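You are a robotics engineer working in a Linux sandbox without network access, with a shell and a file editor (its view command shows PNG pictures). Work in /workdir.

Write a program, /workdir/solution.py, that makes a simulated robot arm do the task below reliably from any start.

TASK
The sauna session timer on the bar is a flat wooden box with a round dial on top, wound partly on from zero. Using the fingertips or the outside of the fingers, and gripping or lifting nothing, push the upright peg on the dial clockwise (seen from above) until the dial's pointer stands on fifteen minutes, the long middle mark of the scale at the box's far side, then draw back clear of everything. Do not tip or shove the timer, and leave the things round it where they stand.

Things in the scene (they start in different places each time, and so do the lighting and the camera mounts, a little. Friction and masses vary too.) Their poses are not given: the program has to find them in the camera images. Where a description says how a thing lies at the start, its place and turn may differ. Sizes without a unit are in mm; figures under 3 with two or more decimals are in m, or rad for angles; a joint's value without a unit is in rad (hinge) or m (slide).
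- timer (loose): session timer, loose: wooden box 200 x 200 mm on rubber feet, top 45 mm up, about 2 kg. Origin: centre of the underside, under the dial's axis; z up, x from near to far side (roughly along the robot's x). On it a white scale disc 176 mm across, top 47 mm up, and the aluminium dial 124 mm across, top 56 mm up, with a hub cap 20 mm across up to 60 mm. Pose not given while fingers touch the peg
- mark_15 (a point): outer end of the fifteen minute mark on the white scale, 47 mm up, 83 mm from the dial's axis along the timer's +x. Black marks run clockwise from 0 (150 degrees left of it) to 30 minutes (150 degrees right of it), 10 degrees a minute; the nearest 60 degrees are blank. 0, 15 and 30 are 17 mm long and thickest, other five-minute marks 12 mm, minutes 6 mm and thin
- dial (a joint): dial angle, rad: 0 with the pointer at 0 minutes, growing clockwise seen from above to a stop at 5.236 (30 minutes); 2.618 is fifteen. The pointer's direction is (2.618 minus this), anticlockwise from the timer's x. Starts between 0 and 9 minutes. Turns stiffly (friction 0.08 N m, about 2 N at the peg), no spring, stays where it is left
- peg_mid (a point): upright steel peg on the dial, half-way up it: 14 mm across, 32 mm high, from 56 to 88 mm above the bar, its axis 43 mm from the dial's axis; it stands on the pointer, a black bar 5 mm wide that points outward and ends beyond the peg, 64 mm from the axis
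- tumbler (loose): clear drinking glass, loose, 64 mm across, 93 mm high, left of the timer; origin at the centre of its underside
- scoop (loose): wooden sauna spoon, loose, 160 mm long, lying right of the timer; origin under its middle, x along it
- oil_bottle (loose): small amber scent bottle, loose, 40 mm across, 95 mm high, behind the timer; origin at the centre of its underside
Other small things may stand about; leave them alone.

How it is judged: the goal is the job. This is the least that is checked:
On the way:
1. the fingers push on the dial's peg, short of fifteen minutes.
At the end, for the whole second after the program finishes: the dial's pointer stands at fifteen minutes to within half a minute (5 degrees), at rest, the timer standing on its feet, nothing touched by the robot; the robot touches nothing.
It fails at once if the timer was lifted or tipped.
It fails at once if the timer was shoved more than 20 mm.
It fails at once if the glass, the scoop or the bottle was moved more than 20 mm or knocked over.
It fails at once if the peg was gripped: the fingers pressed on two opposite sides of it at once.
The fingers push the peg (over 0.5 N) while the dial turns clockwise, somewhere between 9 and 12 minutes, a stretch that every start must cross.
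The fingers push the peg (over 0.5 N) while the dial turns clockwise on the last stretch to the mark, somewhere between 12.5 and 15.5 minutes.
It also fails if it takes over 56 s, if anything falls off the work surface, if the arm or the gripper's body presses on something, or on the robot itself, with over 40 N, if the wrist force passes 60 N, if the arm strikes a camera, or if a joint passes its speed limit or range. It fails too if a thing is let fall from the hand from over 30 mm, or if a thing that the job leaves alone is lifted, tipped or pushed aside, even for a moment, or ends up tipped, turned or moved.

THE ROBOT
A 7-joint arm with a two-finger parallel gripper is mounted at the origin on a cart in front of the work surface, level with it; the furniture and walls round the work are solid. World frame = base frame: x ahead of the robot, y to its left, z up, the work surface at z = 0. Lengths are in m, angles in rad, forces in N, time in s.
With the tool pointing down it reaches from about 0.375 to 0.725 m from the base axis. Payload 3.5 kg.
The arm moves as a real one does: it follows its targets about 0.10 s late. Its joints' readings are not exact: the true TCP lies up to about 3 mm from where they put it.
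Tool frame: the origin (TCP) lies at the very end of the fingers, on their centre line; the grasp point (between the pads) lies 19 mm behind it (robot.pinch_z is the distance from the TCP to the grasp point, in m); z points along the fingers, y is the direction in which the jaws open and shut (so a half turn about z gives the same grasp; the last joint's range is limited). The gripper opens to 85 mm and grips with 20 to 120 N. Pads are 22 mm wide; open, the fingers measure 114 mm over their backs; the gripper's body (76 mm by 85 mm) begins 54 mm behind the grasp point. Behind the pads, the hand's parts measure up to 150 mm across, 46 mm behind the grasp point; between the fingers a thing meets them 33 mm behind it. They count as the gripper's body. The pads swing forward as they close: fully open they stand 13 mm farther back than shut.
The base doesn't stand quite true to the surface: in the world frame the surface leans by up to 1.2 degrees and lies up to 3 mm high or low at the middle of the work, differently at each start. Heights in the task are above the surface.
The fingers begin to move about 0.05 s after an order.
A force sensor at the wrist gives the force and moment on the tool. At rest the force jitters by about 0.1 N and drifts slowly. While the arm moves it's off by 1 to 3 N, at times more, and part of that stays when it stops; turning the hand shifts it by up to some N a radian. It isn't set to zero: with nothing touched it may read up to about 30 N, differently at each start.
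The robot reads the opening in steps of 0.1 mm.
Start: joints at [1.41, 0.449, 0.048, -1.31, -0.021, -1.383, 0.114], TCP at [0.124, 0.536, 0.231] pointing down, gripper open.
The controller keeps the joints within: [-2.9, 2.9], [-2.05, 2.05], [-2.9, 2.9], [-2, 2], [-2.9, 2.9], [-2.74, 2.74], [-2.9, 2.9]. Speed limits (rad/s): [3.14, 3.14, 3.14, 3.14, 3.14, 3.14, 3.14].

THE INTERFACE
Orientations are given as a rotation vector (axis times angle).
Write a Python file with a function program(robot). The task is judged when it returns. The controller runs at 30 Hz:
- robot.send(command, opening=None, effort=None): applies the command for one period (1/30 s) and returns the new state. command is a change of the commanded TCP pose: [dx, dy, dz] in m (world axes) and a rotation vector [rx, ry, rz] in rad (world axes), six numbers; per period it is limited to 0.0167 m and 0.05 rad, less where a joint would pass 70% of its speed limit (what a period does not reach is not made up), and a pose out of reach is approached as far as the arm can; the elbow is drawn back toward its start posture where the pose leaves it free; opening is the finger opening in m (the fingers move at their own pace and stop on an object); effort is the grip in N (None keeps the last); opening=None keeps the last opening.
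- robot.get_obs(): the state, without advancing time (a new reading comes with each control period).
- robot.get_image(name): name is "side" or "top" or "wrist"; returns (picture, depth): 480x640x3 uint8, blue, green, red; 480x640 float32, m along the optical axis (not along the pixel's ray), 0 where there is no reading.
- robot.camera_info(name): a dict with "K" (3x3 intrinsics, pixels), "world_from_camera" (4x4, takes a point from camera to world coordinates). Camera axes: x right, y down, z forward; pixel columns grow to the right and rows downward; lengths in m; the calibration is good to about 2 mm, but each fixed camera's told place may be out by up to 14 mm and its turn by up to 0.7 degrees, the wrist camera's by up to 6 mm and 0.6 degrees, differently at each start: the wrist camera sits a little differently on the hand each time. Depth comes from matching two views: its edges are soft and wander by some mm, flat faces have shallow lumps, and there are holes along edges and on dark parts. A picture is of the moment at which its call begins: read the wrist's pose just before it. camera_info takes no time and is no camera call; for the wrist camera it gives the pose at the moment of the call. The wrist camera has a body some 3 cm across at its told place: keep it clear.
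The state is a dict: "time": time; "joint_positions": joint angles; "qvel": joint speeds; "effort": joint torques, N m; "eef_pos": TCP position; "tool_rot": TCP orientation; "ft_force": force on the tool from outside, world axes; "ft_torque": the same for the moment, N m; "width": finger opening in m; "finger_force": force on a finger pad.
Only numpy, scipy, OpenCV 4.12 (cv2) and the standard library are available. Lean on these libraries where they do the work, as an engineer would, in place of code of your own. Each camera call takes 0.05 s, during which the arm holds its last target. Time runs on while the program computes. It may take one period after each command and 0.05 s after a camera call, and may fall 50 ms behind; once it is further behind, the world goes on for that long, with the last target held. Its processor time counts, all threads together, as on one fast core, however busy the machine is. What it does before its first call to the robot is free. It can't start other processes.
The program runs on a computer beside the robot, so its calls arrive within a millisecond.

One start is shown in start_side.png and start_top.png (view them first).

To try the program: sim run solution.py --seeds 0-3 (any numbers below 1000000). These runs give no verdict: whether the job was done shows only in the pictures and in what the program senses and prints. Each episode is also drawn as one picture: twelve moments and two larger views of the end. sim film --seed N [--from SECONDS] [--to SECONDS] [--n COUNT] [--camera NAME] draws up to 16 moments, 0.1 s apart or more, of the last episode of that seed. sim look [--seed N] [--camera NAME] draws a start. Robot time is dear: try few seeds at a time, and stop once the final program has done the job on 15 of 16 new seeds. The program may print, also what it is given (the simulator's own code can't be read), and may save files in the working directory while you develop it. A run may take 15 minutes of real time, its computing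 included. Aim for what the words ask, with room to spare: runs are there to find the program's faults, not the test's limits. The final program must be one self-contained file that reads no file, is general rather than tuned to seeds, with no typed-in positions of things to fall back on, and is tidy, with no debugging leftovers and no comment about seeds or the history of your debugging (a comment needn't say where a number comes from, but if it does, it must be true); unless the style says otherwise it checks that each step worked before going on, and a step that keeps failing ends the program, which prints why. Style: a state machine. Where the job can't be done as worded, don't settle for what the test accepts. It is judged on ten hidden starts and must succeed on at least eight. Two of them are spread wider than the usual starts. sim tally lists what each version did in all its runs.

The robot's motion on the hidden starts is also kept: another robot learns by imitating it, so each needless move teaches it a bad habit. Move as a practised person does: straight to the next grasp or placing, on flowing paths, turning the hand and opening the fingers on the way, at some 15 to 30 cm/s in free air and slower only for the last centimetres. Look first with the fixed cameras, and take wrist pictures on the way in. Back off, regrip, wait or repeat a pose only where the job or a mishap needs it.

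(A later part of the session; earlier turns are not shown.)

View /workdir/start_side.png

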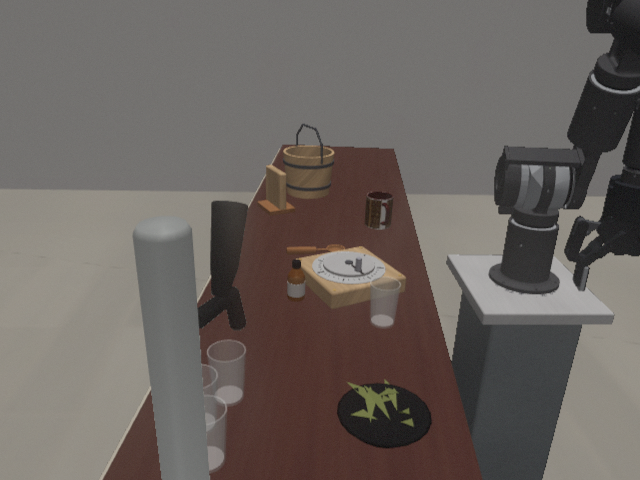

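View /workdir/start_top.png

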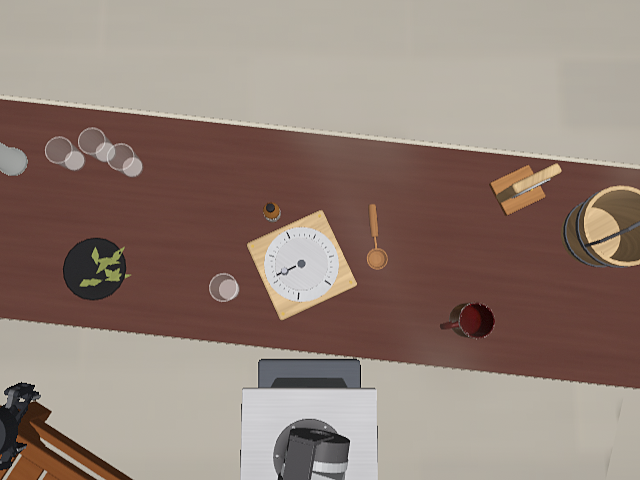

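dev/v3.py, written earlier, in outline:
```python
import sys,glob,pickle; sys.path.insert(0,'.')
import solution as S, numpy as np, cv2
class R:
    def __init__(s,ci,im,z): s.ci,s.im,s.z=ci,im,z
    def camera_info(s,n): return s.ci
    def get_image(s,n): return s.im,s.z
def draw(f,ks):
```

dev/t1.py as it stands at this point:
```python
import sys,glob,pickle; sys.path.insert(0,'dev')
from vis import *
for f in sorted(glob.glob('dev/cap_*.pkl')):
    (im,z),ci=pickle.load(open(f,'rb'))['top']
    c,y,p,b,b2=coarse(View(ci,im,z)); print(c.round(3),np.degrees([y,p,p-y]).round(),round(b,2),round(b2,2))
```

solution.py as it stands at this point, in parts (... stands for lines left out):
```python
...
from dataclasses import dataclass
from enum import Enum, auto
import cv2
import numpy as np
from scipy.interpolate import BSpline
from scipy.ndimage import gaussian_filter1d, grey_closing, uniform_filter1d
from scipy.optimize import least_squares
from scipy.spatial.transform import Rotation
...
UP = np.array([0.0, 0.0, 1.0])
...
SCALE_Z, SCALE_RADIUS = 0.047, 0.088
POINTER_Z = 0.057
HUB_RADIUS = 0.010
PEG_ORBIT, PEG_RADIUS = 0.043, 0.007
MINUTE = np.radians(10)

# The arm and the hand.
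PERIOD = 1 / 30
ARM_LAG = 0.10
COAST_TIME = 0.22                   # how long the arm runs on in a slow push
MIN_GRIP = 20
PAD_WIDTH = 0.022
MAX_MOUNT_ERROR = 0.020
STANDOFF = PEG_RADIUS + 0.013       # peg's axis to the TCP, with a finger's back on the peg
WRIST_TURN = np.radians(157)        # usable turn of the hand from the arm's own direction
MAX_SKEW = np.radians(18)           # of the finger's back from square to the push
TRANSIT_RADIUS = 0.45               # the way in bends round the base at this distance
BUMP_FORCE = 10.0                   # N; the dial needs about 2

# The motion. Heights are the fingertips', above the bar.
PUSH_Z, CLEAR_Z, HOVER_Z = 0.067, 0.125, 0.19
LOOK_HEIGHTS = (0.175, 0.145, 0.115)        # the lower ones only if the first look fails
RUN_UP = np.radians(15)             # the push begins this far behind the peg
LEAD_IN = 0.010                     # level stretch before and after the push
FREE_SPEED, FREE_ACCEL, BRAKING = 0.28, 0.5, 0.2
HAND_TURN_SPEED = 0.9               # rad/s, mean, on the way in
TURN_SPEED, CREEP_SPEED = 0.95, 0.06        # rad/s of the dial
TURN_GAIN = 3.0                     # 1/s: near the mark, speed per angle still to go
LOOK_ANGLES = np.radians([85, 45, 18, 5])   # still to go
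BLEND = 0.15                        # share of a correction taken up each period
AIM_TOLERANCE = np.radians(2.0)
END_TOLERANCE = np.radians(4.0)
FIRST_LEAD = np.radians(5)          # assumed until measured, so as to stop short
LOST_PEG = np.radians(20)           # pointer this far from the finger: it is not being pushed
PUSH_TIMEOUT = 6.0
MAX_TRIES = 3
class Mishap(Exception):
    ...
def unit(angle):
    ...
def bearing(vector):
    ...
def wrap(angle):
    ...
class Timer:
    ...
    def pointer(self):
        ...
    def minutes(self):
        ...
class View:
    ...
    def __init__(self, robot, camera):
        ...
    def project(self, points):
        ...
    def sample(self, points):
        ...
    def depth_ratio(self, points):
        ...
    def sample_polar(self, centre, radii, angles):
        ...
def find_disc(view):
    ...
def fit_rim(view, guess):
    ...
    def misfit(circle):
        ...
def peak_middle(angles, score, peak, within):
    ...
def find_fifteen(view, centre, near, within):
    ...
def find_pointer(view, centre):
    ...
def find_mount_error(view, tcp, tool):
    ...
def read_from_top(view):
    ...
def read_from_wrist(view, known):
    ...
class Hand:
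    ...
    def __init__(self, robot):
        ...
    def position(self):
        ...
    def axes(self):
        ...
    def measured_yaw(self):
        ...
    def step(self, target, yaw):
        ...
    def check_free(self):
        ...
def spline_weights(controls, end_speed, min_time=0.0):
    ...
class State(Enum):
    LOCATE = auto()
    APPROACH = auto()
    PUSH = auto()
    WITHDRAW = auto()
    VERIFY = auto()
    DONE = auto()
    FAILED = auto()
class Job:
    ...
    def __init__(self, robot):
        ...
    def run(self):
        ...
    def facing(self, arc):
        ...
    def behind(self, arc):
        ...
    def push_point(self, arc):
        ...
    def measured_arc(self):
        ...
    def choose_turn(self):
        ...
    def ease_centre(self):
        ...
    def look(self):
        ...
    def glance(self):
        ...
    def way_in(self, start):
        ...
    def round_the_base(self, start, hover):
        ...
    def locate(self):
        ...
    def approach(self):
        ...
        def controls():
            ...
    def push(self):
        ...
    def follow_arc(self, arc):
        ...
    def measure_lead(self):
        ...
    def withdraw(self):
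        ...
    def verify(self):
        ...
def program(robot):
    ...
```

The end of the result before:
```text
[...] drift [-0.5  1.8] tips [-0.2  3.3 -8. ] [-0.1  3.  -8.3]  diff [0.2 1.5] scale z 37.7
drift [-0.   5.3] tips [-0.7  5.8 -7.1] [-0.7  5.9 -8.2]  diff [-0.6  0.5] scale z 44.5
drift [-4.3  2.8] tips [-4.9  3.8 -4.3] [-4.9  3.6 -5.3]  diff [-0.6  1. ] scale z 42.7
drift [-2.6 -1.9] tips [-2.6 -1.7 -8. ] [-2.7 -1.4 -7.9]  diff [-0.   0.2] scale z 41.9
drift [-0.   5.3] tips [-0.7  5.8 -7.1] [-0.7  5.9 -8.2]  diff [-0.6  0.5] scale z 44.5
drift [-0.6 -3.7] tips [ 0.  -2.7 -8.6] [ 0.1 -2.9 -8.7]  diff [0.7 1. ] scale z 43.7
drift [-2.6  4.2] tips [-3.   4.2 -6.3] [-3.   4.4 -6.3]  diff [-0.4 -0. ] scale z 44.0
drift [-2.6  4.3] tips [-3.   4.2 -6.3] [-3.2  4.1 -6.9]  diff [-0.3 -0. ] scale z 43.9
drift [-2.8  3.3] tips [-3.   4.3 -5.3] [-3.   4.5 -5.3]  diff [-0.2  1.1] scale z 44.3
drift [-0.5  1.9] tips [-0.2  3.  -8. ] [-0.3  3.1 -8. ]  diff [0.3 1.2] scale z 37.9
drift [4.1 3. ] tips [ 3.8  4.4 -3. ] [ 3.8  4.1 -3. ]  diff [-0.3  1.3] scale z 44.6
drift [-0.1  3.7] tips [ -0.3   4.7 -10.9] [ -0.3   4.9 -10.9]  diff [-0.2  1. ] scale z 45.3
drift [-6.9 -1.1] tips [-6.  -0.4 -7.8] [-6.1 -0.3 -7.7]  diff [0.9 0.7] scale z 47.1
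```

```bash
cd /workdir; sed -i 's/HOVER_Z = 0.067,/HOVER_Z = 0.069,/' solution.py; cat solution.py dev/log.py > dev/s.py; sim run dev/s.py --seeds 212,214,207 | grep -v drawn
```

```text
seed 212: ran (9.45 s)
  peaks (forces smoothed over 0.04 s; joint_speed as a share of its limit): {'wrist_N': 3.93, 'joint_speed': 0.37}
  printed:
    Timer at [ 0.515 -0.127], showing 4.5 min.
      t2.98 c[ 510.8 -128.8   46.2] 15@-2.6 togo 105.04 lag -12.5 peg_in_tool [-29.6  35.9 142.5] trim [-1.1 -0.4 -3.4] bump 1.0 q7 -1.88
      t5.17 c[ 510.9 -125.1   46.7] 15@-3.4 togo 56.43 lag -1.0 peg_in_tool [ 2.5 20.9 21.4] trim [-0.5 -1.1 -2.3] bump 1.8 q7 -1.17
      t5.75 c[ 511.  -124.3   47.3] 15@-3.4 togo 25.67 lag -1.1 peg_in_tool [ 1.3 20.8 20.8] trim [-0.5 -1.  -2.1] bump 2.1 q7 -0.65
      t6.20 c[ 511.1 -124.3   47.4] 15@-3.0 togo 11.63 lag -0.8 peg_in_tool [-0.2 20.6 21.3] trim [-1.  -1.4 -1.9] bump 2.5 q7 -0.34
      t6.38 c[ 511.3 -124.4   47.5] 15@-2.8 togo 5.90 lag -0.7 peg_in_tool [-0.3 20.5 21.4] trim [-1.3 -1.6 -1.9] bump 2.0 q7 -0.29
      t6.47 c[ 511.4 -124.3   47.6] 15@-2.7 togo 3.46 lag -0.7 peg_in_tool [-0.5 20.5 21. ] trim [-1.3 -1.6 -1.9] bump 2.8 q7 -0.28
      t6.55 c[ 511.2 -124.2   47.6] 15@-2.7 togo 2.44 lag -0.8 peg_in_tool [-0.7 20.5 21.3] trim [-1.3 -1.6 -1.8] bump 2.9 q7 -0.27
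      t6.63 c[ 511.3 -124.3   47.6] 15@-2.6 togo 2.21 lag -0.8 peg_in_tool [-0.5 20.5 21.7] trim [-1.4 -1.6 -1.8] bump 3.3 q7 -0.27
      t6.72 c[ 511.2 -124.3   47.5] 15@-2.6 togo 1.75 lag -0.8 peg_in_tool [-0.6 20.5 22.1] trim [-1.4 -1.6 -1.8] bump 3.6 q7 -0.27
      t8.10 c[ 509.7 -124.5   47.2] 15@-2.7 togo 1.38 lag -14.5 peg_in_tool [ -2.6  30.9 142.4] trim [-1.1 -0.7 -2.2] bump 0.9 q7 -0.15
    The dial shows 14.86 min.
    DONE
      q4 min -1.74 q7 -1.98..0.11
seed 214: ran (10.1 s)
  peaks (forces smoothed over 0.04 s; joint_speed as a share of its limit): {'wrist_N': 3.77, 'joint_speed': 0.36}
  printed:
    Timer at [ 0.503 -0.023], showing 1.3 min.
      t2.88 c[508.7 -15.8  43.2] 15@43.9 togo 137.35 lag 0.8 peg_in_tool [  9.4 -18.7 145.8] trim [-0.  -0.  -1.7] bump 2.5 q7 -0.19
      t4.93 c[509.6 -14.5  43.9] 15@44.1 togo 100.86 lag -1.7 peg_in_tool [  0.8 -21.4  21.2] trim [ 0.6  1.5 -0.4] bump 1.9 q7 0.57
      t5.78 c[509.6 -14.4  44.1] 15@44.1 togo 55.81 lag -1.8 peg_in_tool [  0.1 -21.5  21.5] trim [ 1.6  0.7 -0.1] bump 1.8 q7 1.31
      t6.33 c[509.6 -14.3  44.3] 15@43.9 togo 28.56 lag -1.9 peg_in_tool [ -0.2 -21.6  21.5] trim [ 1.7  0.4 -0.1] bump 1.3 q7 1.77
      t6.72 c[509.6 -14.2  44.3] 15@44.0 togo 13.09 lag -2.1 peg_in_tool [  0.2 -21.8  21.7] trim [ 1.7 -0.1  0. ] bump 3.9 q7 2.04
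      t7.20 c[509.7 -14.2  44.2] 15@44.0 togo 3.66 lag -2.1 peg_in_tool [ -0.  -21.7  21.2] trim [ 1.7 -0.2  0.3] bump 2.9 q7 2.17
      t7.28 c[509.7 -14.2  44.3] 15@44.0 togo 2.02 lag -2.2 peg_in_tool [  0.3 -21.7  21.9] trim [ 1.6 -0.1  0.3] bump 2.4 q7 2.18
      t7.37 c[509.7 -14.2  44.3] 15@44.0 togo 1.64 lag -2.2 peg_in_tool [  0.6 -21.7  22.3] trim [ 1.5 -0.   0.3] bump 2.4 q7 2.18
      t8.75 c[509.  -14.3  43.6] 15@43.8 togo 1.82 lag -16.7 peg_in_tool [  1.  -32.9 142.3] trim [ 0.5  0.5 -0.2] bump 1.0 q7 2.32
    The dial shows 14.82 min.
    DONE
      q4 min -1.75 q7 -0.21..2.32
seed 207: ran (10.0 s)
  peaks (forces smoothed over 0.04 s; joint_speed as a share of its limit): {'wrist_N': 3.88, 'joint_speed': 0.36}
  printed:
    Timer at [ 0.493 -0.031], showing 0.4 min.
      t2.72 c[504.2 -29.8  46.1] 15@-19.9 togo 146.48 lag -11.7 peg_in_tool [-24.3  34.6 142.5] trim [-2.2 -0.4 -2.6] bump 1.5 q7 -2.10
      t4.90 c[505.1 -27.5  46.1] 15@-19.7 togo 100.98 lag 0.6 peg_in_tool [-1.3 19.6 21. ] trim [-0.4  0.9  0.1] bump 3.4 q7 -1.40
      t5.82 c[506.  -26.8  45.9] 15@-20.0 togo 55.37 lag 0.3 peg_in_tool [-1.5 19.9 21.9] trim [-1.1 -2.2  0.8] bump 3.1 q7 -0.64
      t6.33 c[506.5 -26.7  45.9] 15@-20.0 togo 28.57 lag 0.0 peg_in_tool [-1.9 20.  21.9] trim [-2.3 -3.4  0.8] bump 1.9 q7 -0.24
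      t6.72 c[506.8 -26.7  46. ] 15@-20.0 togo 12.75 lag -0.2 peg_in_tool [-1.5 20.2 22.2] trim [-3.3 -3.8  0.7] bump 3.0 q7 -0.00
      t7.10 c[507.  -26.9  46.1] 15@-20.0 togo 3.54 lag -0.2 peg_in_tool [-0.3 20.1 22.2] trim [-3.2 -3.7  0.8] bump 1.7 q7 0.07
      t7.18 c[506.9 -26.9  46. ] 15@-19.9 togo 2.31 lag -0.3 peg_in_tool [-0.1 20.2 22.5] trim [-3.1 -3.6  0.7] bump 1.2 q7 0.08
      t7.27 c[506.9 -26.9  46. ] 15@-19.9 togo 1.74 lag -0.3 peg_in_tool [-0.1 20.2 22.6] trim [-3.1 -3.4  0.7] bump 1.4 q7 0.09
      t8.65 c[506.7 -26.8  45.8] 15@-19.9 togo 1.68 lag -17.5 peg_in_tool [ -0.7  33.2 142.1] trim [-1.9 -0.2 -0. ] bump 1.1 q7 0.21
    The dial shows 14.83 min.
    DONE
      q4 min -1.82 q7 -2.24..0.21
3 run
```

```bash
cd /workdir; sed -i 's/(0.175, 0.145, 0.115) /(0.165, 0.140, 0.115) /; s/COAST_TIME = 0.22 /COAST_TIME = 0.19 /' solution.py; sim run solution.py --seeds 300-307 | grep -v -e drawn -e printed | paste -s | sed 's/seed /\nseed /g; s/peaks ([^)]*)//g'
```

```bash
cd /workdir; cat solution.py
```

```text

seed 300: ran (8.97 s)	  : {'wrist_N': 3.38, 'joint_speed': 0.33}	    Timer at [0.509 0.084], showing 4.5 min.	    The dial shows 14.95 min.	    DONE	
seed 301: ran (9.23 s)	  : {'wrist_N': 4.17, 'joint_speed': 0.33}	    Timer at [ 0.427 -0.128], showing 8.3 min.	    The dial shows 14.99 min.	    DONE	
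seed 302: ran (9.35 s)	  : {'wrist_N': 3.7, 'joint_speed': 0.38}	    Timer at [0.602 0.046], showing 2.6 min.	    The dial shows 14.97 min.	    DONE	
seed 303: ran (9.92 s)	  : {'wrist_N': 3.73, 'joint_speed': 0.33}	    Timer at [ 0.441 -0.144], showing 2.4 min.	    The dial shows 14.90 min.	    DONE	
seed 304: ran (10.0 s)	  : {'wrist_N': 3.56, 'joint_speed': 0.33}	    Timer at [0.567 0.068], showing 2.2 min.	    The dial shows 14.98 min.	    DONE	
seed 305: ran (9.68 s)	  : {'wrist_N': 3.84, 'joint_speed': 0.34}	    Timer at [0.586 0.046], showing 3.7 min.	    The dial shows 14.99 min.	    DONE	
seed 306: ran (9.9 s)	  : {'wrist_N': 3.79, 'joint_speed': 0.39}	    Timer at [ 0.504 -0.102], showing 3.1 min.	    The dial shows 14.94 min.	    DONE	
seed 307: ran (9.02 s)	  : {'wrist_N': 3.88, 'joint_speed': 0.36}	    Timer at [0.455 0.125], showing 5.0 min.	    The dial shows 14.97 min.	    DONE	8 run
```

```text
"""Wind the sauna timer on to fifteen minutes.

The shut fingers come down behind the peg and push it round with the back of
one finger, the hand turning with the dial. The top camera finds the timer; the
wrist camera, corrected by where it sees the fingertips, refines its place on the
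way in and reads the pointer against the scale during the push.

States: LOCATE -> APPROACH -> PUSH -> WITHDRAW -> VERIFY -> DONE.
After a mishap the hand withdraws, reads the dial and approaches again.

Lengths are in m; directions are in rad, anticlockwise from the world's x.
"""
from dataclasses import dataclass
from enum import Enum, auto

import cv2
import numpy as np
from scipy.interpolate import BSpline
from scipy.ndimage import gaussian_filter1d, grey_closing, uniform_filter1d
from scipy.optimize import least_squares
from scipy.spatial.transform import Rotation

cv2.setNumThreads(1)

UP = np.array([0.0, 0.0, 1.0])

# The timer. Heights are above the bar.
SCALE_Z, SCALE_RADIUS = 0.047, 0.088
POINTER_Z = 0.057
HUB_RADIUS = 0.010
PEG_ORBIT, PEG_RADIUS = 0.043, 0.007
MINUTE = np.radians(10)

# The arm and the hand.
PERIOD = 1 / 30
ARM_LAG = 0.10
COAST_TIME = 0.19                   # how long the arm runs on in a slow push
MIN_GRIP = 20
PAD_WIDTH = 0.022
MAX_MOUNT_ERROR = 0.020
STANDOFF = PEG_RADIUS + 0.013       # peg's axis to the TCP, with a finger's back on the peg
WRIST_TURN = np.radians(157)        # usable turn of the hand from the arm's own direction
MAX_SKEW = np.radians(18)           # of the finger's back from square to the push
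TRANSIT_RADIUS = 0.45               # the way in bends round the base at this distance
BUMP_FORCE = 10.0                   # N; the dial needs about 2

# The motion. Heights are the fingertips', above the bar.
PUSH_Z, CLEAR_Z, HOVER_Z = 0.069, 0.125, 0.19
LOOK_HEIGHTS = (0.165, 0.140, 0.115)        # the lower ones only if the first look fails
RUN_UP = np.radians(15)             # the push begins this far behind the peg
LEAD_IN = 0.010                     # level stretch before and after the push
FREE_SPEED, FREE_ACCEL, BRAKING = 0.28, 0.5, 0.2
HAND_TURN_SPEED = 0.9               # rad/s, mean, on the way in
TURN_SPEED, CREEP_SPEED = 0.95, 0.06        # rad/s of the dial
TURN_GAIN = 3.0                     # 1/s: near the mark, speed per angle still to go
LOOK_ANGLES = np.radians([85, 45, 18, 5])   # still to go
BLEND = 0.15                        # share of a correction taken up each period

AIM_TOLERANCE = np.radians(2.0)
END_TOLERANCE = np.radians(4.0)
FIRST_LEAD = np.radians(5)          # assumed until measured, so as to stop short
LOST_PEG = np.radians(20)           # pointer this far from the finger: it is not being pushed
PUSH_TIMEOUT = 6.0
MAX_TRIES = 3


class Mishap(Exception):
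    """A step did not work."""


def unit(angle):
    """Horizontal unit vector(s) in the given direction(s)."""
    return np.stack([np.cos(angle), np.sin(angle), np.zeros_like(angle)], axis=-1)


def bearing(vector):
    return np.arctan2(vector[1], vector[0])


def wrap(angle):
    return (angle + np.pi) % (2 * np.pi) - np.pi


# ------------------------------------------------------------------ seeing

@dataclass
class Timer:
    centre: np.ndarray      # of the white scale's top face
    fifteen: float          # direction of the fifteen minute mark
    to_go: float            # clockwise turn from the pointer to that mark

    @property
    def pointer(self):
        return self.fifteen + self.to_go

    @property
    def minutes(self):
        return 15 - self.to_go / MINUTE


class View:
    """One picture, sampled at points of the world."""

    def __init__(self, robot, camera):
        info = robot.camera_info(camera)
        self.picture, self.depth = robot.get_image(camera)
        self.intrinsics = info["K"]
        self.axes = info["world_from_camera"][:3, :3]
        self.eye = info["world_from_camera"][:3, 3]

    def project(self, points):
        """Pixels and depths of a 2-d array of points."""
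        seen = (points - self.eye) @ (self.axes @ self.intrinsics.T)
        return (seen[..., :2] / seen[..., 2:]).astype(np.float32), seen[..., 2]

    def sample(self, points):
        """Blue and red at the points; black outside the picture."""
        colour = cv2.remap(self.picture, self.project(points)[0], None, cv2.INTER_LINEAR)
        return colour[..., 0].astype(np.float32), colour[..., 2].astype(np.float32)

    def depth_ratio(self, points):
        """Measured depth over the points' own depth; 0 where there is no reading."""
        pixels, depth = self.project(points)
        return cv2.remap(self.depth, pixels, None, cv2.INTER_NEAREST) / depth

    def sample_polar(self, centre, radii, angles):
        return self.sample(centre + radii[:, None, None] * unit(angles))


def find_disc(view):
    """Rough centre of the white disc with its dark hub, anywhere in the arm's reach."""
    step, half = 0.004, 28
    x, y = np.meshgrid(np.arange(0.15, 0.95, step), np.arange(-0.65, 0.65, step))
    plane = np.stack([x, y, np.full_like(x, SCALE_Z)], axis=-1)
    offsets = np.arange(-half, half + 1) * step
    radius = np.hypot(*np.meshgrid(offsets, offsets))
    disc = ((radius > HUB_RADIUS) & (radius < SCALE_RADIUS)).astype(np.float32)
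    match = cv2.matchTemplate(view.sample(plane)[0], disc, cv2.TM_CCOEFF_NORMED)
    _, best, _, (column, row) = cv2.minMaxLoc(match)
    if best < 0.6:
        raise Mishap("the timer is not in the top picture")
    return plane[row + half, column + half]


def fit_rim(view, guess):
    """Centre and radius, in the level plane of the guess, of the edge from white to wood."""
    radii = np.arange(0.050, 0.130, 0.0005)
    angles = np.radians(np.arange(0, 360, 2.0))
    blue, red = view.sample_polar(guess, radii, angles)
    bright = red > 0.55 * np.percentile(red, 90)
    pale = blue > 0.76 * red
    run = 6
    white, wood = (uniform_filter1d((bright & kind).astype(float), run, axis=0)
                   for kind in (pale, ~pale))
    edge = white[:-run] + wood[run:]
    seen = edge.max(axis=0) > 1.8
    if seen.sum() < 40:
        raise Mishap("too little of the scale's rim is in view")
    reach = (radii[:-run] + radii[run - 1:-1])[edge.argmax(axis=0)] / 2
    rim = (reach[:, None] * unit(angles))[seen, :2]

    def misfit(circle):
        return np.linalg.norm(rim - circle[:2], axis=1) - circle[2]

    circle = np.array([0.0, 0.0, SCALE_RADIUS])
    for loss in ("soft_l1", "cauchy"):
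        circle = least_squares(misfit, circle, loss=loss, f_scale=0.001, ftol=1e-4).x
    if (abs(misfit(circle)) < 0.0015).sum() < 40 or abs(circle[2] / SCALE_RADIUS - 1) > 0.1:
        raise Mishap("the scale's rim does not fit a circle of its size")
    return guess + [circle[0], circle[1], 0.0], circle[2]


def peak_middle(angles, score, peak, within):
    """Middle of the upper half of a score's peak, which may be flat-topped."""
    offsets = wrap(angles - peak)
    near = abs(offsets) <= within
    weights = np.clip(score[near] - score[near].max() / 2, 0, None)
    return peak + np.average(offsets[near], weights=weights)


def find_fifteen(view, centre, near, within):
    """Direction of the middle mark, by matching the whole pattern of marks."""
    per_minute = 40
    angles = np.arange(36 * per_minute) * MINUTE / per_minute
    ring = view.sample_polar(centre, np.linspace(0.068, 0.081, 14), angles)[0].mean(axis=0)
    # Only narrow dark lines count, so the hand in front of the scale does not.
    ink = grey_closing(ring, size=int(0.8 * per_minute), mode="wrap") - ring
    ink = gaussian_filter1d(ink, 3, mode="wrap") / np.percentile(ring, 90)
    marks = np.arange(-15, 16)
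    weights = np.select([marks % 15 == 0, marks % 5 == 0], [4.0, 2.0], 0.4)
    score = np.average([np.roll(ink, m * per_minute) for m in marks], axis=0, weights=weights)
    score[abs(wrap(angles - near)) > within] = 0
    if score.max() < 0.04:
        raise Mishap("the scale's marks cannot be read")
    return wrap(peak_middle(angles, score, angles[score.argmax()], MINUTE / 2))


def find_pointer(view, centre):
    """Direction of the pointer: a radial dark bar with bright dial on both sides of it."""
    angles = np.radians(np.arange(0, 360, 0.5))
    radii = np.r_[np.arange(0.020, 0.033, 0.002), np.arange(0.052, 0.060, 0.001)]
    hub = centre + (POINTER_Z - SCALE_Z) * UP
    across = unit(angles + np.pi / 2)
    left, bar, right = (view.sample_polar(hub + side * across, radii, angles)[0]
                        for side in (-0.0045, 0.0, 0.0045))
    contrast = np.clip(np.minimum(left, right) - bar, 0, None) / np.percentile(bar, 90)
    score = gaussian_filter1d(contrast.mean(axis=0), 4, mode="wrap")
    if score.max() < 0.1:
        raise Mishap("the pointer cannot be seen")
    # The peg and the hand hide part of the bar: go by the radii where all its width shows.
    peak = angles[score.argmax()]
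    shown = radii * contrast[:, abs(wrap(angles - peak)) <= 1.5 * MINUTE].sum(axis=1)
    return np.median([peak_middle(angles, row, peak, 1.5 * MINUTE)
                      for row in contrast[shown > 0.8 * shown.max()]])


def find_mount_error(view, tcp, tool):
    """How far from their true place the wrist camera sees the shut fingertips, in tool axes."""
    x, y = np.mgrid[0.030:-0.025:-0.0005, -0.025:0.025:0.0005]
    plane = np.stack([x, y, np.zeros_like(x)], axis=-1)
    eye = (view.eye - tcp) @ tool
    ratio = view.depth_ratio(tcp + plane @ tool.T)
    solid = (ratio > 0) & (ratio < 1.15)
    fingers = cv2.medianBlur(solid.astype(np.uint8), 5).astype(bool)
    # Their outline, met from the camera's side, gives the ray to the pads' lower edge ...
    front = int((fingers.sum(axis=1) >= 16).argmax())
    if front == 0:
        raise Mishap("the fingertips cannot be made out")
    middle = y[front:front + 8][fingers[front:front + 8]].mean()
    ray = np.array([x[front, 0], middle, 0.0]) - eye
    # ... and the depth of the pads' side face tells how far along that ray the edge is.
    face = solid & (abs(y - middle) < 0.004) & (abs(x[front, 0] - x - 0.008) < 0.004)
    if face.sum() < 50:
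        raise Mishap("there is no depth on the fingertips")
    edge = eye + ray * np.median(ratio[face] * (x[face] - eye[0])) / ray[0]
    error = edge - [PAD_WIDTH / 2, 0.0, 0.0]
    if np.linalg.norm(error) > MAX_MOUNT_ERROR:
        raise Mishap("the fingertips are not where the camera should see them")
    return error


def read_from_top(view):
    centre, _ = fit_rim(view, find_disc(view))
    fifteen = find_fifteen(view, centre, 0.0, np.pi)
    return Timer(centre, fifteen, wrap(find_pointer(view, centre) - fifteen))


def read_from_wrist(view, known):
    centre, radius = fit_rim(view, known.centre)
    # Depth on the scale gives its height; readings that disagree with its size are of the hand.
    ring = centre + 0.85 * radius * unit(np.radians(np.arange(360.0)))
    ratios = view.depth_ratio(ring[None])
    ratios = ratios[abs(ratios * radius / SCALE_RADIUS - 1) < 0.05]
    if ratios.size < 40:
        raise Mishap("the scale's depth does not agree with its size")
    centre = view.eye + (centre - view.eye) * np.median(ratios)
    fifteen = find_fifteen(view, centre, known.fifteen, 1.5 * MINUTE)
    return Timer(centre, fifteen, wrap(find_pointer(view, centre) - fifteen))


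# ------------------------------------------------------------------ moving

class Hand:
    """Streams targets for the shut, downward hand; `yaw` is the direction of the tool's x."""

    def __init__(self, robot):
        self.robot = robot
        self.state = robot.get_obs()
        self.target = self.position.copy()
        self.yaw = self.measured_yaw
        self.sent_position = self.target.copy()
        self.sent_rotation = Rotation.from_rotvec(self.state["tool_rot"])
        self.expected = self.target.copy()      # where the lagging arm should be by now
        self.trim = np.zeros(3)                 # cancels the arm's steady error
        self.usual_force = np.array(self.state["ft_force"])
        self.bump = 0.0
        self.velocity = np.zeros(3)

    @property
    def position(self):
        return np.asarray(self.state["eef_pos"])

    @property
    def axes(self):
        return Rotation.from_rotvec(self.state["tool_rot"]).as_matrix()

    @property
    def measured_yaw(self):
        return bearing(self.axes[:, 0])

    def step(self, target, yaw):
        """Send one period's target."""
        position = target + self.trim
        rotation = Rotation.from_euler("xz", [np.pi, yaw])
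        command = np.r_[position - self.sent_position,
                        (rotation * self.sent_rotation.inv()).as_rotvec()]
        time_before, position_before = self.state["time"], self.position
        self.state = self.robot.send(command, opening=0.0, effort=MIN_GRIP)
        move = target - self.target
        self.target, self.yaw = target, yaw
        self.sent_position, self.sent_rotation = position, rotation

        elapsed = self.state["time"] - time_before
        self.velocity += 0.5 * ((self.position - position_before) / elapsed - self.velocity)
        self.expected += (target - self.expected) * elapsed / (ARM_LAG + elapsed)
        # Error along the motion is mostly friction's lag; trimming that would overshoot the stop.
        error = self.expected - self.position
        error -= move * (error @ move) / (move @ move + 1e-12)
        self.trim = np.clip(self.trim + 0.04 * error, -0.015, 0.015)

        surprise = self.state["ft_force"] - self.usual_force
        self.usual_force += 0.02 * surprise
        self.bump = np.linalg.norm(surprise)

    def check_free(self):
        if self.bump > BUMP_FORCE:
            raise Mishap(f"the hand met a resistance of {self.bump:.0f} N")


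def spline_weights(controls, end_speed, min_time=0.0):
    """One row of weights per period: `row @ controls` glides along their B-spline."""
    count = len(controls)
    knots = np.r_[0, 0, np.linspace(0, 1, count - 1), 1, 1]
    basis = BSpline(knots, np.eye(count), 2)
    u = np.linspace(0, 1, 400)
    legs = np.linalg.norm(np.diff(basis(u) @ controls, axis=0), axis=1)
    along = np.r_[0, np.cumsum(legs)]
    speed = np.minimum(np.sqrt(2 * FREE_ACCEL * along),
                       np.sqrt(end_speed ** 2 + 2 * BRAKING * (along[-1] - along)))
    speed = np.minimum(speed, FREE_SPEED)
    times = np.r_[0, np.cumsum(2 * legs / (speed[:-1] + speed[1:]))]
    ticks = np.linspace(0, times[-1], round(max(times[-1], min_time) / PERIOD) + 1)[1:]
    return basis(np.interp(ticks, times, u))


# ------------------------------------------------------------------ the job

class State(Enum):
    LOCATE = auto()
    APPROACH = auto()
    PUSH = auto()
    WITHDRAW = auto()
    VERIFY = auto()
    DONE = auto()
    FAILED = auto()


class Job:
    """Each state's method does its step and returns the next state, or raises Mishap."""

    def __init__(self, robot):
        self.robot = robot
        self.hand = Hand(robot)
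        self.mount_error = None     # of the wrist camera, measured in its first picture
        self.timer = None           # the latest reading
        self.centre = None          # eases toward the latest reading's centre
        self.arc = None             # where on its circle the finger's back would have the peg
        self.lead = FIRST_LEAD      # how far the peg runs ahead of where the arm's readings put it
        self.max_facing = None      # the hand turns with the dial only below this direction
        self.flip = 0.0             # 0: wrist camera outside the peg's circle; pi: inside

    def run(self):
        steps = {State.LOCATE: (self.locate, State.LOCATE),
                 State.APPROACH: (self.approach, State.WITHDRAW),
                 State.PUSH: (self.push, State.WITHDRAW),
                 State.WITHDRAW: (self.withdraw, State.FAILED),
                 State.VERIFY: (self.verify, State.APPROACH)}
        mishaps = dict.fromkeys(steps, 0)
        state = State.LOCATE
        while state in steps:
            step, recovery = steps[state]
            try:
                state = step()
            except Mishap as mishap:
                print(f"{state.name}: {mishap}")
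                mishaps[state] += 1
                if mishaps[state] >= MAX_TRIES:
                    print(f"Giving up: {state.name} failed {MAX_TRIES} times.")
                    if recovery is State.WITHDRAW:
                        self.withdraw()
                    recovery = State.FAILED
                state = recovery
        print(state.name)

    # Geometry of the push.

    def facing(self, arc):
        """Direction along the finger's back: radial, as far as the wrist turns."""
        return min(arc, self.max_facing)

    def behind(self, arc):
        """Unit vector from the peg to the finger that pushes it."""
        return unit(self.facing(arc) + np.pi / 2)

    def push_point(self, arc):
        return (self.centre + PEG_ORBIT * unit(arc) + STANDOFF * self.behind(arc)
                + (PUSH_Z - SCALE_Z) * UP)

    def measured_arc(self):
        """Where the arm's own readings put the peg, given contact."""
        behind = unit(self.hand.measured_yaw + self.flip + np.pi / 2)
        peg = self.hand.position - STANDOFF * behind - self.timer.centre
        return self.arc + wrap(bearing(peg) - self.arc)

    def choose_turn(self):
        """Pick the finger that lets the wrist follow the whole sweep."""
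        limit = bearing(self.timer.centre) + WRIST_TURN
        self.flip = np.pi if self.timer.pointer > limit + MAX_SKEW else 0.0
        self.max_facing = min(self.timer.pointer, limit + self.flip)

    def ease_centre(self):
        """Take up a share of the latest correction, and return that shift."""
        shift = BLEND * (self.timer.centre - self.centre)
        self.centre = self.centre + shift
        return shift

    def look(self):
        view = View(self.robot, "wrist")
        if self.mount_error is None:
            self.mount_error = find_mount_error(view, self.hand.position, self.hand.axes)
        view.eye = view.eye - self.hand.axes @ self.mount_error
        self.timer = read_from_wrist(view, self.timer)

    def glance(self):
        """A look in passing, which may fail; tells whether it worked."""
        try:
            self.look()
        except Mishap as mishap:
            print(f"Wrist picture skipped: {mishap}")
            return False
        return True

    def way_in(self, start):
        """Control points from `start`, round the base and down, to just behind the peg."""
        entry = self.push_point(self.arc)
        low = entry + LEAD_IN * self.behind(self.arc)
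        clear, hover = (low + (z - PUSH_Z) * UP for z in (CLEAR_Z, HOVER_Z))
        return np.array([start, hover, clear, low, entry])

    def round_the_base(self, start, hover):
        """Control points between `start` and `hover`, none nearer the base than is comfortable."""
        count = int(np.linalg.norm(hover - start) / 0.13)
        points = np.linspace(start, hover, count + 2)[1:-1]
        radii = np.linalg.norm(points[:, :2], axis=1, keepdims=True)
        points[:, :2] *= np.maximum(1.0, min(TRANSIT_RADIUS, np.hypot(*hover[:2]) + 0.02) / radii)
        return points

    # The states.

    def locate(self):
        self.timer = read_from_top(View(self.robot, "top"))
        print(f"Timer at {self.timer.centre[:2].round(3)}, showing {self.timer.minutes:.1f} min.")
        if not -1 < self.timer.minutes < 15:
            raise Mishap("the pointer is not between 0 and 15 minutes")
        self.centre = self.timer.centre
        self.choose_turn()
        return State.APPROACH

    def approach(self):
        start, start_yaw = self.hand.target, self.hand.yaw
        self.arc = self.timer.pointer + RUN_UP
        self.max_facing = min(self.max_facing, self.timer.pointer)
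        end_yaw = self.facing(self.arc) - self.flip
        transit = self.round_the_base(*self.way_in(start)[:2])

        def controls():
            return np.insert(self.way_in(start), 1, transit, axis=0)

        turn = end_yaw - start_yaw
        swing = bearing(self.centre) - bearing(start)
        turn_time = max(abs(turn), abs(turn - swing)) / HAND_TURN_SPEED
        weights = spline_weights(controls(), TURN_SPEED * PEG_ORBIT, turn_time)
        heights = weights @ controls()[:, 2] - self.centre[2] + SCALE_Z
        looks = [int(np.flatnonzero(heights > z)[-1]) for z in LOOK_HEIGHTS if heights.max() > z]
        seen = False
        for tick, row in enumerate(weights):
            self.ease_centre()
            self.arc += BLEND * (self.timer.pointer + RUN_UP - self.arc)
            turned = (1 - np.cos(np.pi * min(tick / looks[-1], 1.0))) / 2
            self.hand.step(row @ controls(), start_yaw + turned * turn)
            self.hand.check_free()
            if tick in looks and not seen:
                seen = self.glance()
            if tick == looks[-1]:
                if not seen:
                    raise Mishap("the wrist camera did not find the timer")
                if self.hand.state["width"] > 0.003:
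                    raise Mishap("the fingers did not shut")
        return State.PUSH

    def push(self):
        looks = [angle for angle in LOOK_ANGLES if angle < self.timer.to_go - 2 * RUN_UP]
        deadline = self.hand.state["time"] + PUSH_TIMEOUT
        while self.hand.state["time"] < deadline:
            coast = COAST_TIME * -(self.hand.velocity @ self.behind(self.arc)) / PEG_ORBIT
            to_go = self.measured_arc() - self.lead - coast - self.timer.fifteen
            if looks and to_go < looks[0]:
                looks.pop(0)
                if self.glance():
                    self.measure_lead()
            elif to_go > 0:
                speed = np.clip(TURN_GAIN * to_go, CREEP_SPEED, TURN_SPEED)
                self.follow_arc(self.arc - speed * PERIOD)
            else:
                self.look()
                if self.timer.to_go < AIM_TOLERANCE:
                    return State.WITHDRAW
                self.measure_lead()
                self.follow_arc(self.arc)
        raise Mishap(f"the dial sticks at {self.timer.minutes:.1f} minutes")

    def follow_arc(self, arc):
        # A correction of the centre must not itself drive the peg on.
        self.arc = arc - self.ease_centre() @ self.behind(arc) / PEG_ORBIT
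        self.hand.step(self.push_point(self.arc), self.facing(self.arc) - self.flip)
        self.hand.check_free()

    def measure_lead(self):
        """Set the arm's readings against the pointer in the picture just taken."""
        lead = self.measured_arc() - self.timer.pointer
        if abs(lead) > LOST_PEG:
            raise Mishap("the peg is not moving with the finger")
        self.lead = lead

    def withdraw(self):
        start = self.hand.target
        back = start + LEAD_IN * self.behind(self.arc)
        top = np.r_[back[:2], self.centre[2] + HOVER_Z - SCALE_Z]
        controls = np.array([start, back, (back + top) / 2, top])
        for row in spline_weights(controls, 0.0):
            self.hand.step(row @ controls, self.hand.yaw)
        if self.hand.position[2] < self.centre[2] + CLEAR_Z - SCALE_Z:
            raise Mishap("the hand did not come clear of the timer")
        return State.VERIFY

    def verify(self):
        self.look()
        print(f"The dial shows {self.timer.minutes:.2f} min.")
        if self.timer.to_go > END_TOLERANCE:
            raise Mishap("the pointer is short of fifteen minutes")
        if self.timer.to_go < -END_TOLERANCE:
            print("Giving up: the pointer is past fifteen minutes.")
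            return State.FAILED
        return State.DONE


def program(robot):
    Job(robot).run()
```

```bash
cd /workdir; sim run solution.py --seeds 308-315 | grep -v -e drawn -e printed | paste -s | sed 's/seed /\nseed /g; s/peaks ([^)]*)//g'; sim tally | tail -1
python3 - <<'E'
import cv2,glob,numpy as np,pickle,sys
ims=[cv2.resize(cv2.imread(glob.glob(f'pics/film_*_{s}.png')[0])[675:,:600],(480,360),interpolation=cv2.INTER_AREA) for s in range(300,316)]
cv2.imwrite('dev/a.png',np.vstack([np.hstack(ims[k:k+4]) for k in range(0,16,4)]))
sys.path[:0]=['.','dev']
import solution as S
from v3 import R
pm=S.peak_middle; out=[]
def spy(a,s,p,w):
    if len(a)==1440: out.append(s[abs(S.wrap(a-p))>0.1].max()/s.max())
    return pm(a,s,p,w)
S.peak_middle=spy
for f in glob.glob('dev/cap_*.pkl'):
    (im,z),ci=pickle.load(open(f,'rb'))['top']; S.read_from_top(S.View(R(ci,im,z),''))
print('runner-up / best mark score',np.round(out,2))
E
sim film --seed 303 --from 0 --to 8.6 --n 16 --camera side
```

View /workdir/dev/a.png

```text

seed 308: ran (9.9 s, 0.05 s of it while the program computed)	  : {'wrist_N': 3.52, 'joint_speed': 0.35}	    Timer at [0.579 0.008], showing 1.3 min.	    The dial shows 14.89 min.	    DONE	
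seed 309: ran (9.78 s)	  : {'wrist_N': 3.21, 'joint_speed': 0.35}	    Timer at [ 0.572 -0.084], showing 4.9 min.	    The dial shows 15.01 min.	    DONE	
seed 310: ran (7.55 s)	  : {'wrist_N': 3.45, 'joint_speed': 0.33}	    Timer at [0.417 0.134], showing 8.1 min.	    The dial shows 14.92 min.	    DONE	
seed 311: ran (9.76 s, 0.06 s of it while the program computed)	  : {'wrist_N': 3.79, 'joint_speed': 0.48}	    Timer at [0.611 0.101], showing 0.7 min.	    The dial shows 14.96 min.	    DONE	
seed 312: ran (9.41 s, 0.06 s of it while the program computed)	  : {'wrist_N': 3.54, 'joint_speed': 0.32}	    Timer at [ 0.5   -0.014], showing 2.7 min.	    The dial shows 14.89 min.	    DONE	
seed 313: ran (9.12 s)	  : {'wrist_N': 3.1, 'joint_speed': 0.46}	    Timer at [0.523 0.103], showing 2.7 min.	    The dial shows 14.94 min.	    DONE	
seed 314: ran (9.7 s)	  : {'wrist_N': 3.98, 'joint_speed': 0.34}	    Timer at [ 0.528 -0.021], showing 4.8 min.	    The dial shows 14.99 min.	    DONE	
seed 315: ran (8.28 s, 0.07 s of it while the program computed)	  : {'wrist_N': 3.27, 'joint_speed': 0.35}	    Timer at [0.572 0.185], showing 7.2 min.	    The dial shows 14.88 min.	    DONE	8 run
version 13, solution.py as it stands: 16 runs, on seeds 300-315; peak wrist force 4 N, highest fall 0 mm, largest shift of a thing to be left alone 0 mm
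runner-up / best mark score [0.73 0.72 0.71 0.72 0.72 0.73 0.73 0.72 0.73 0.71 0.71 0.75 0.75 0.73
 0.71 0.75]
picture: /workdir/pics/part_2_303.png
```

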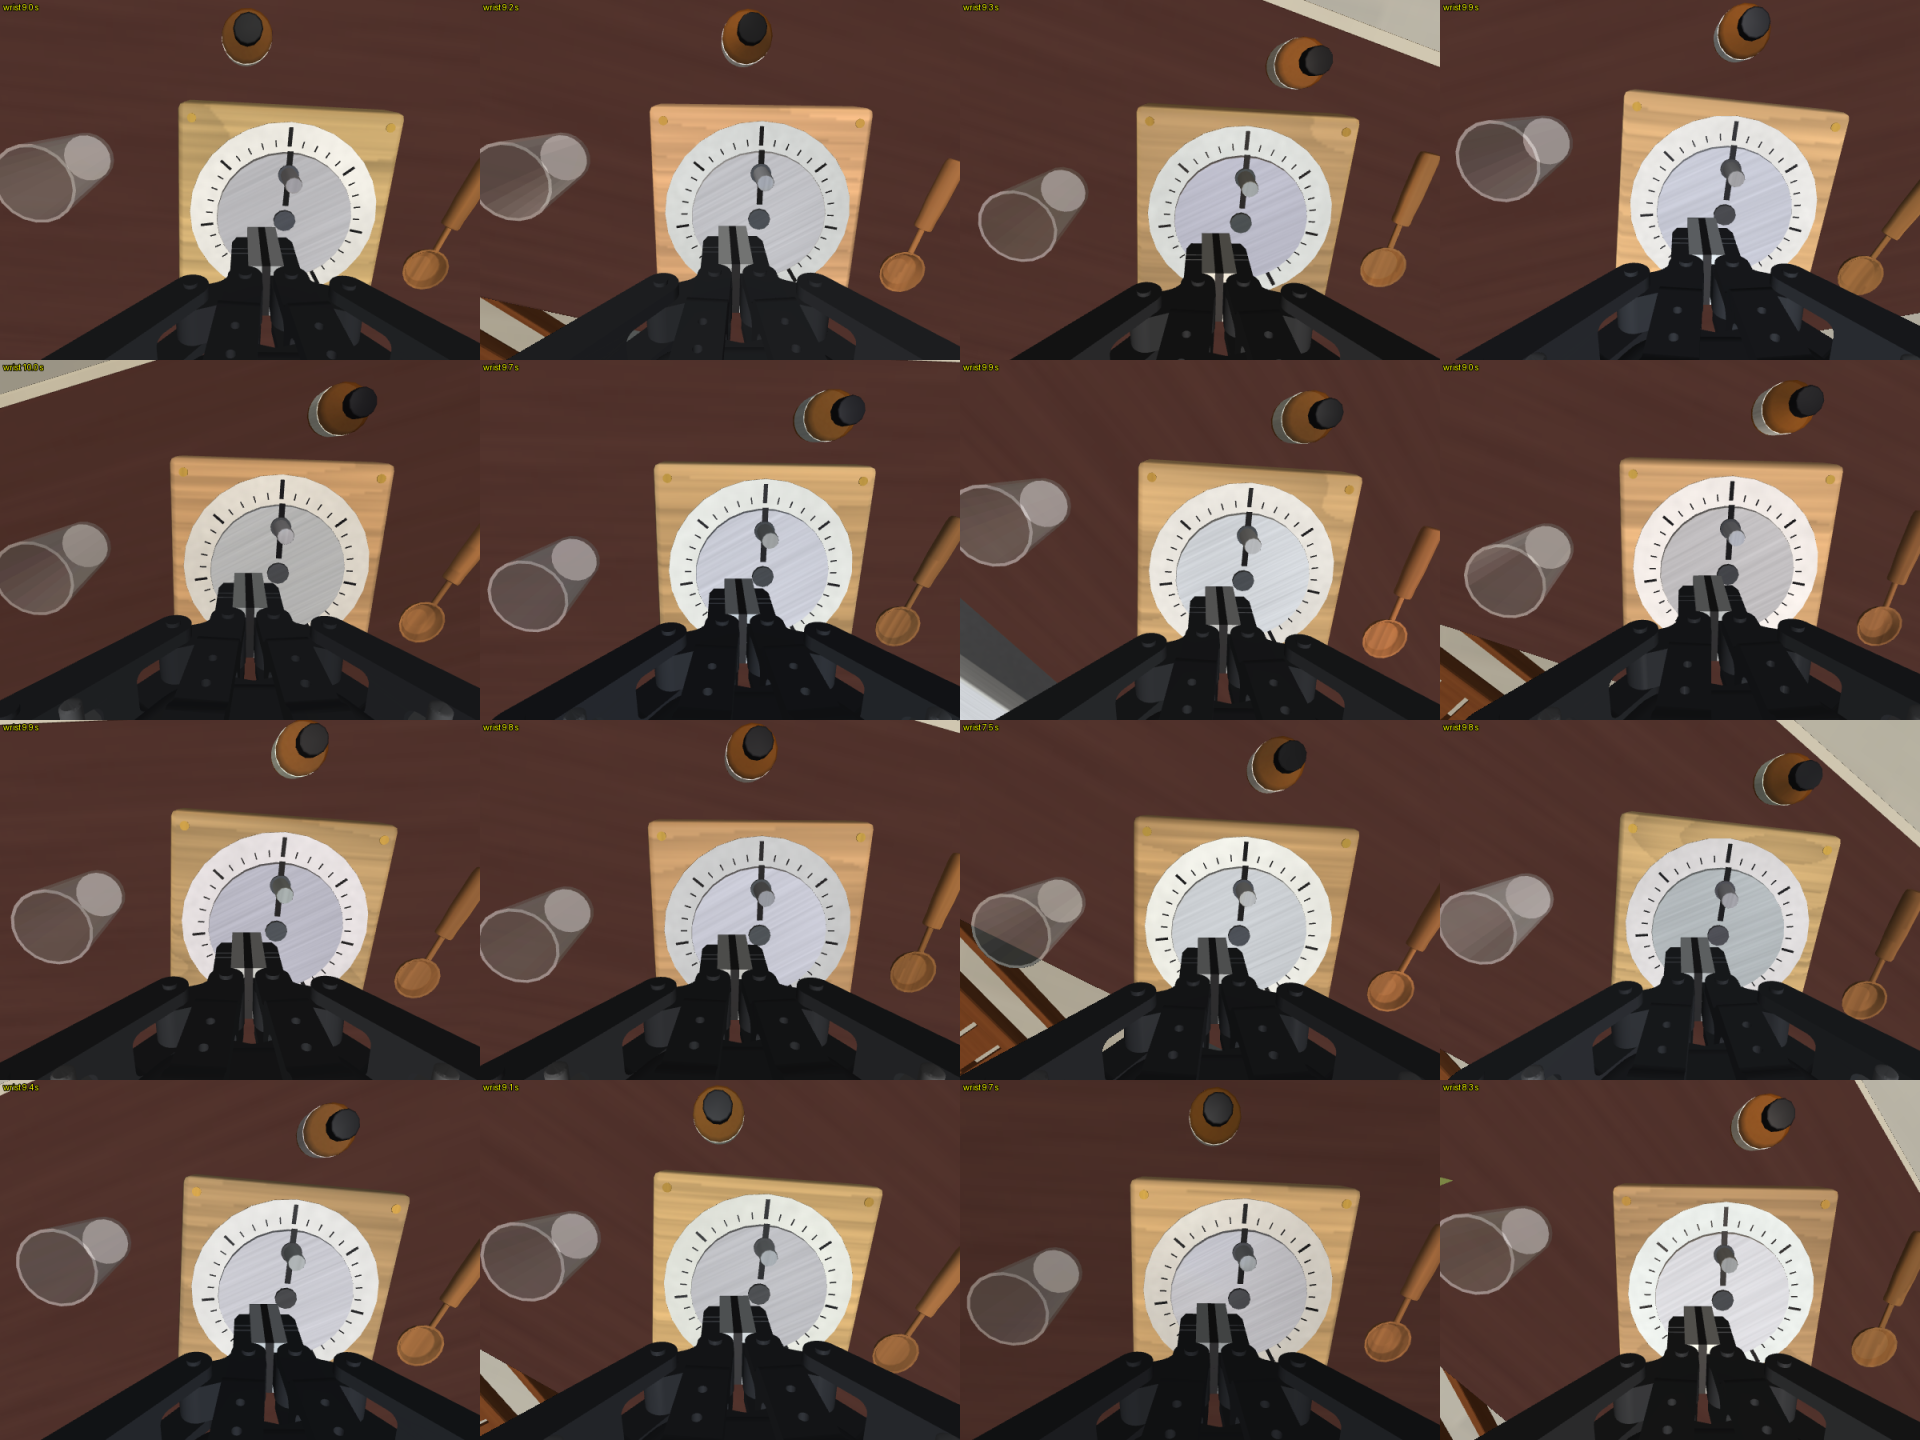

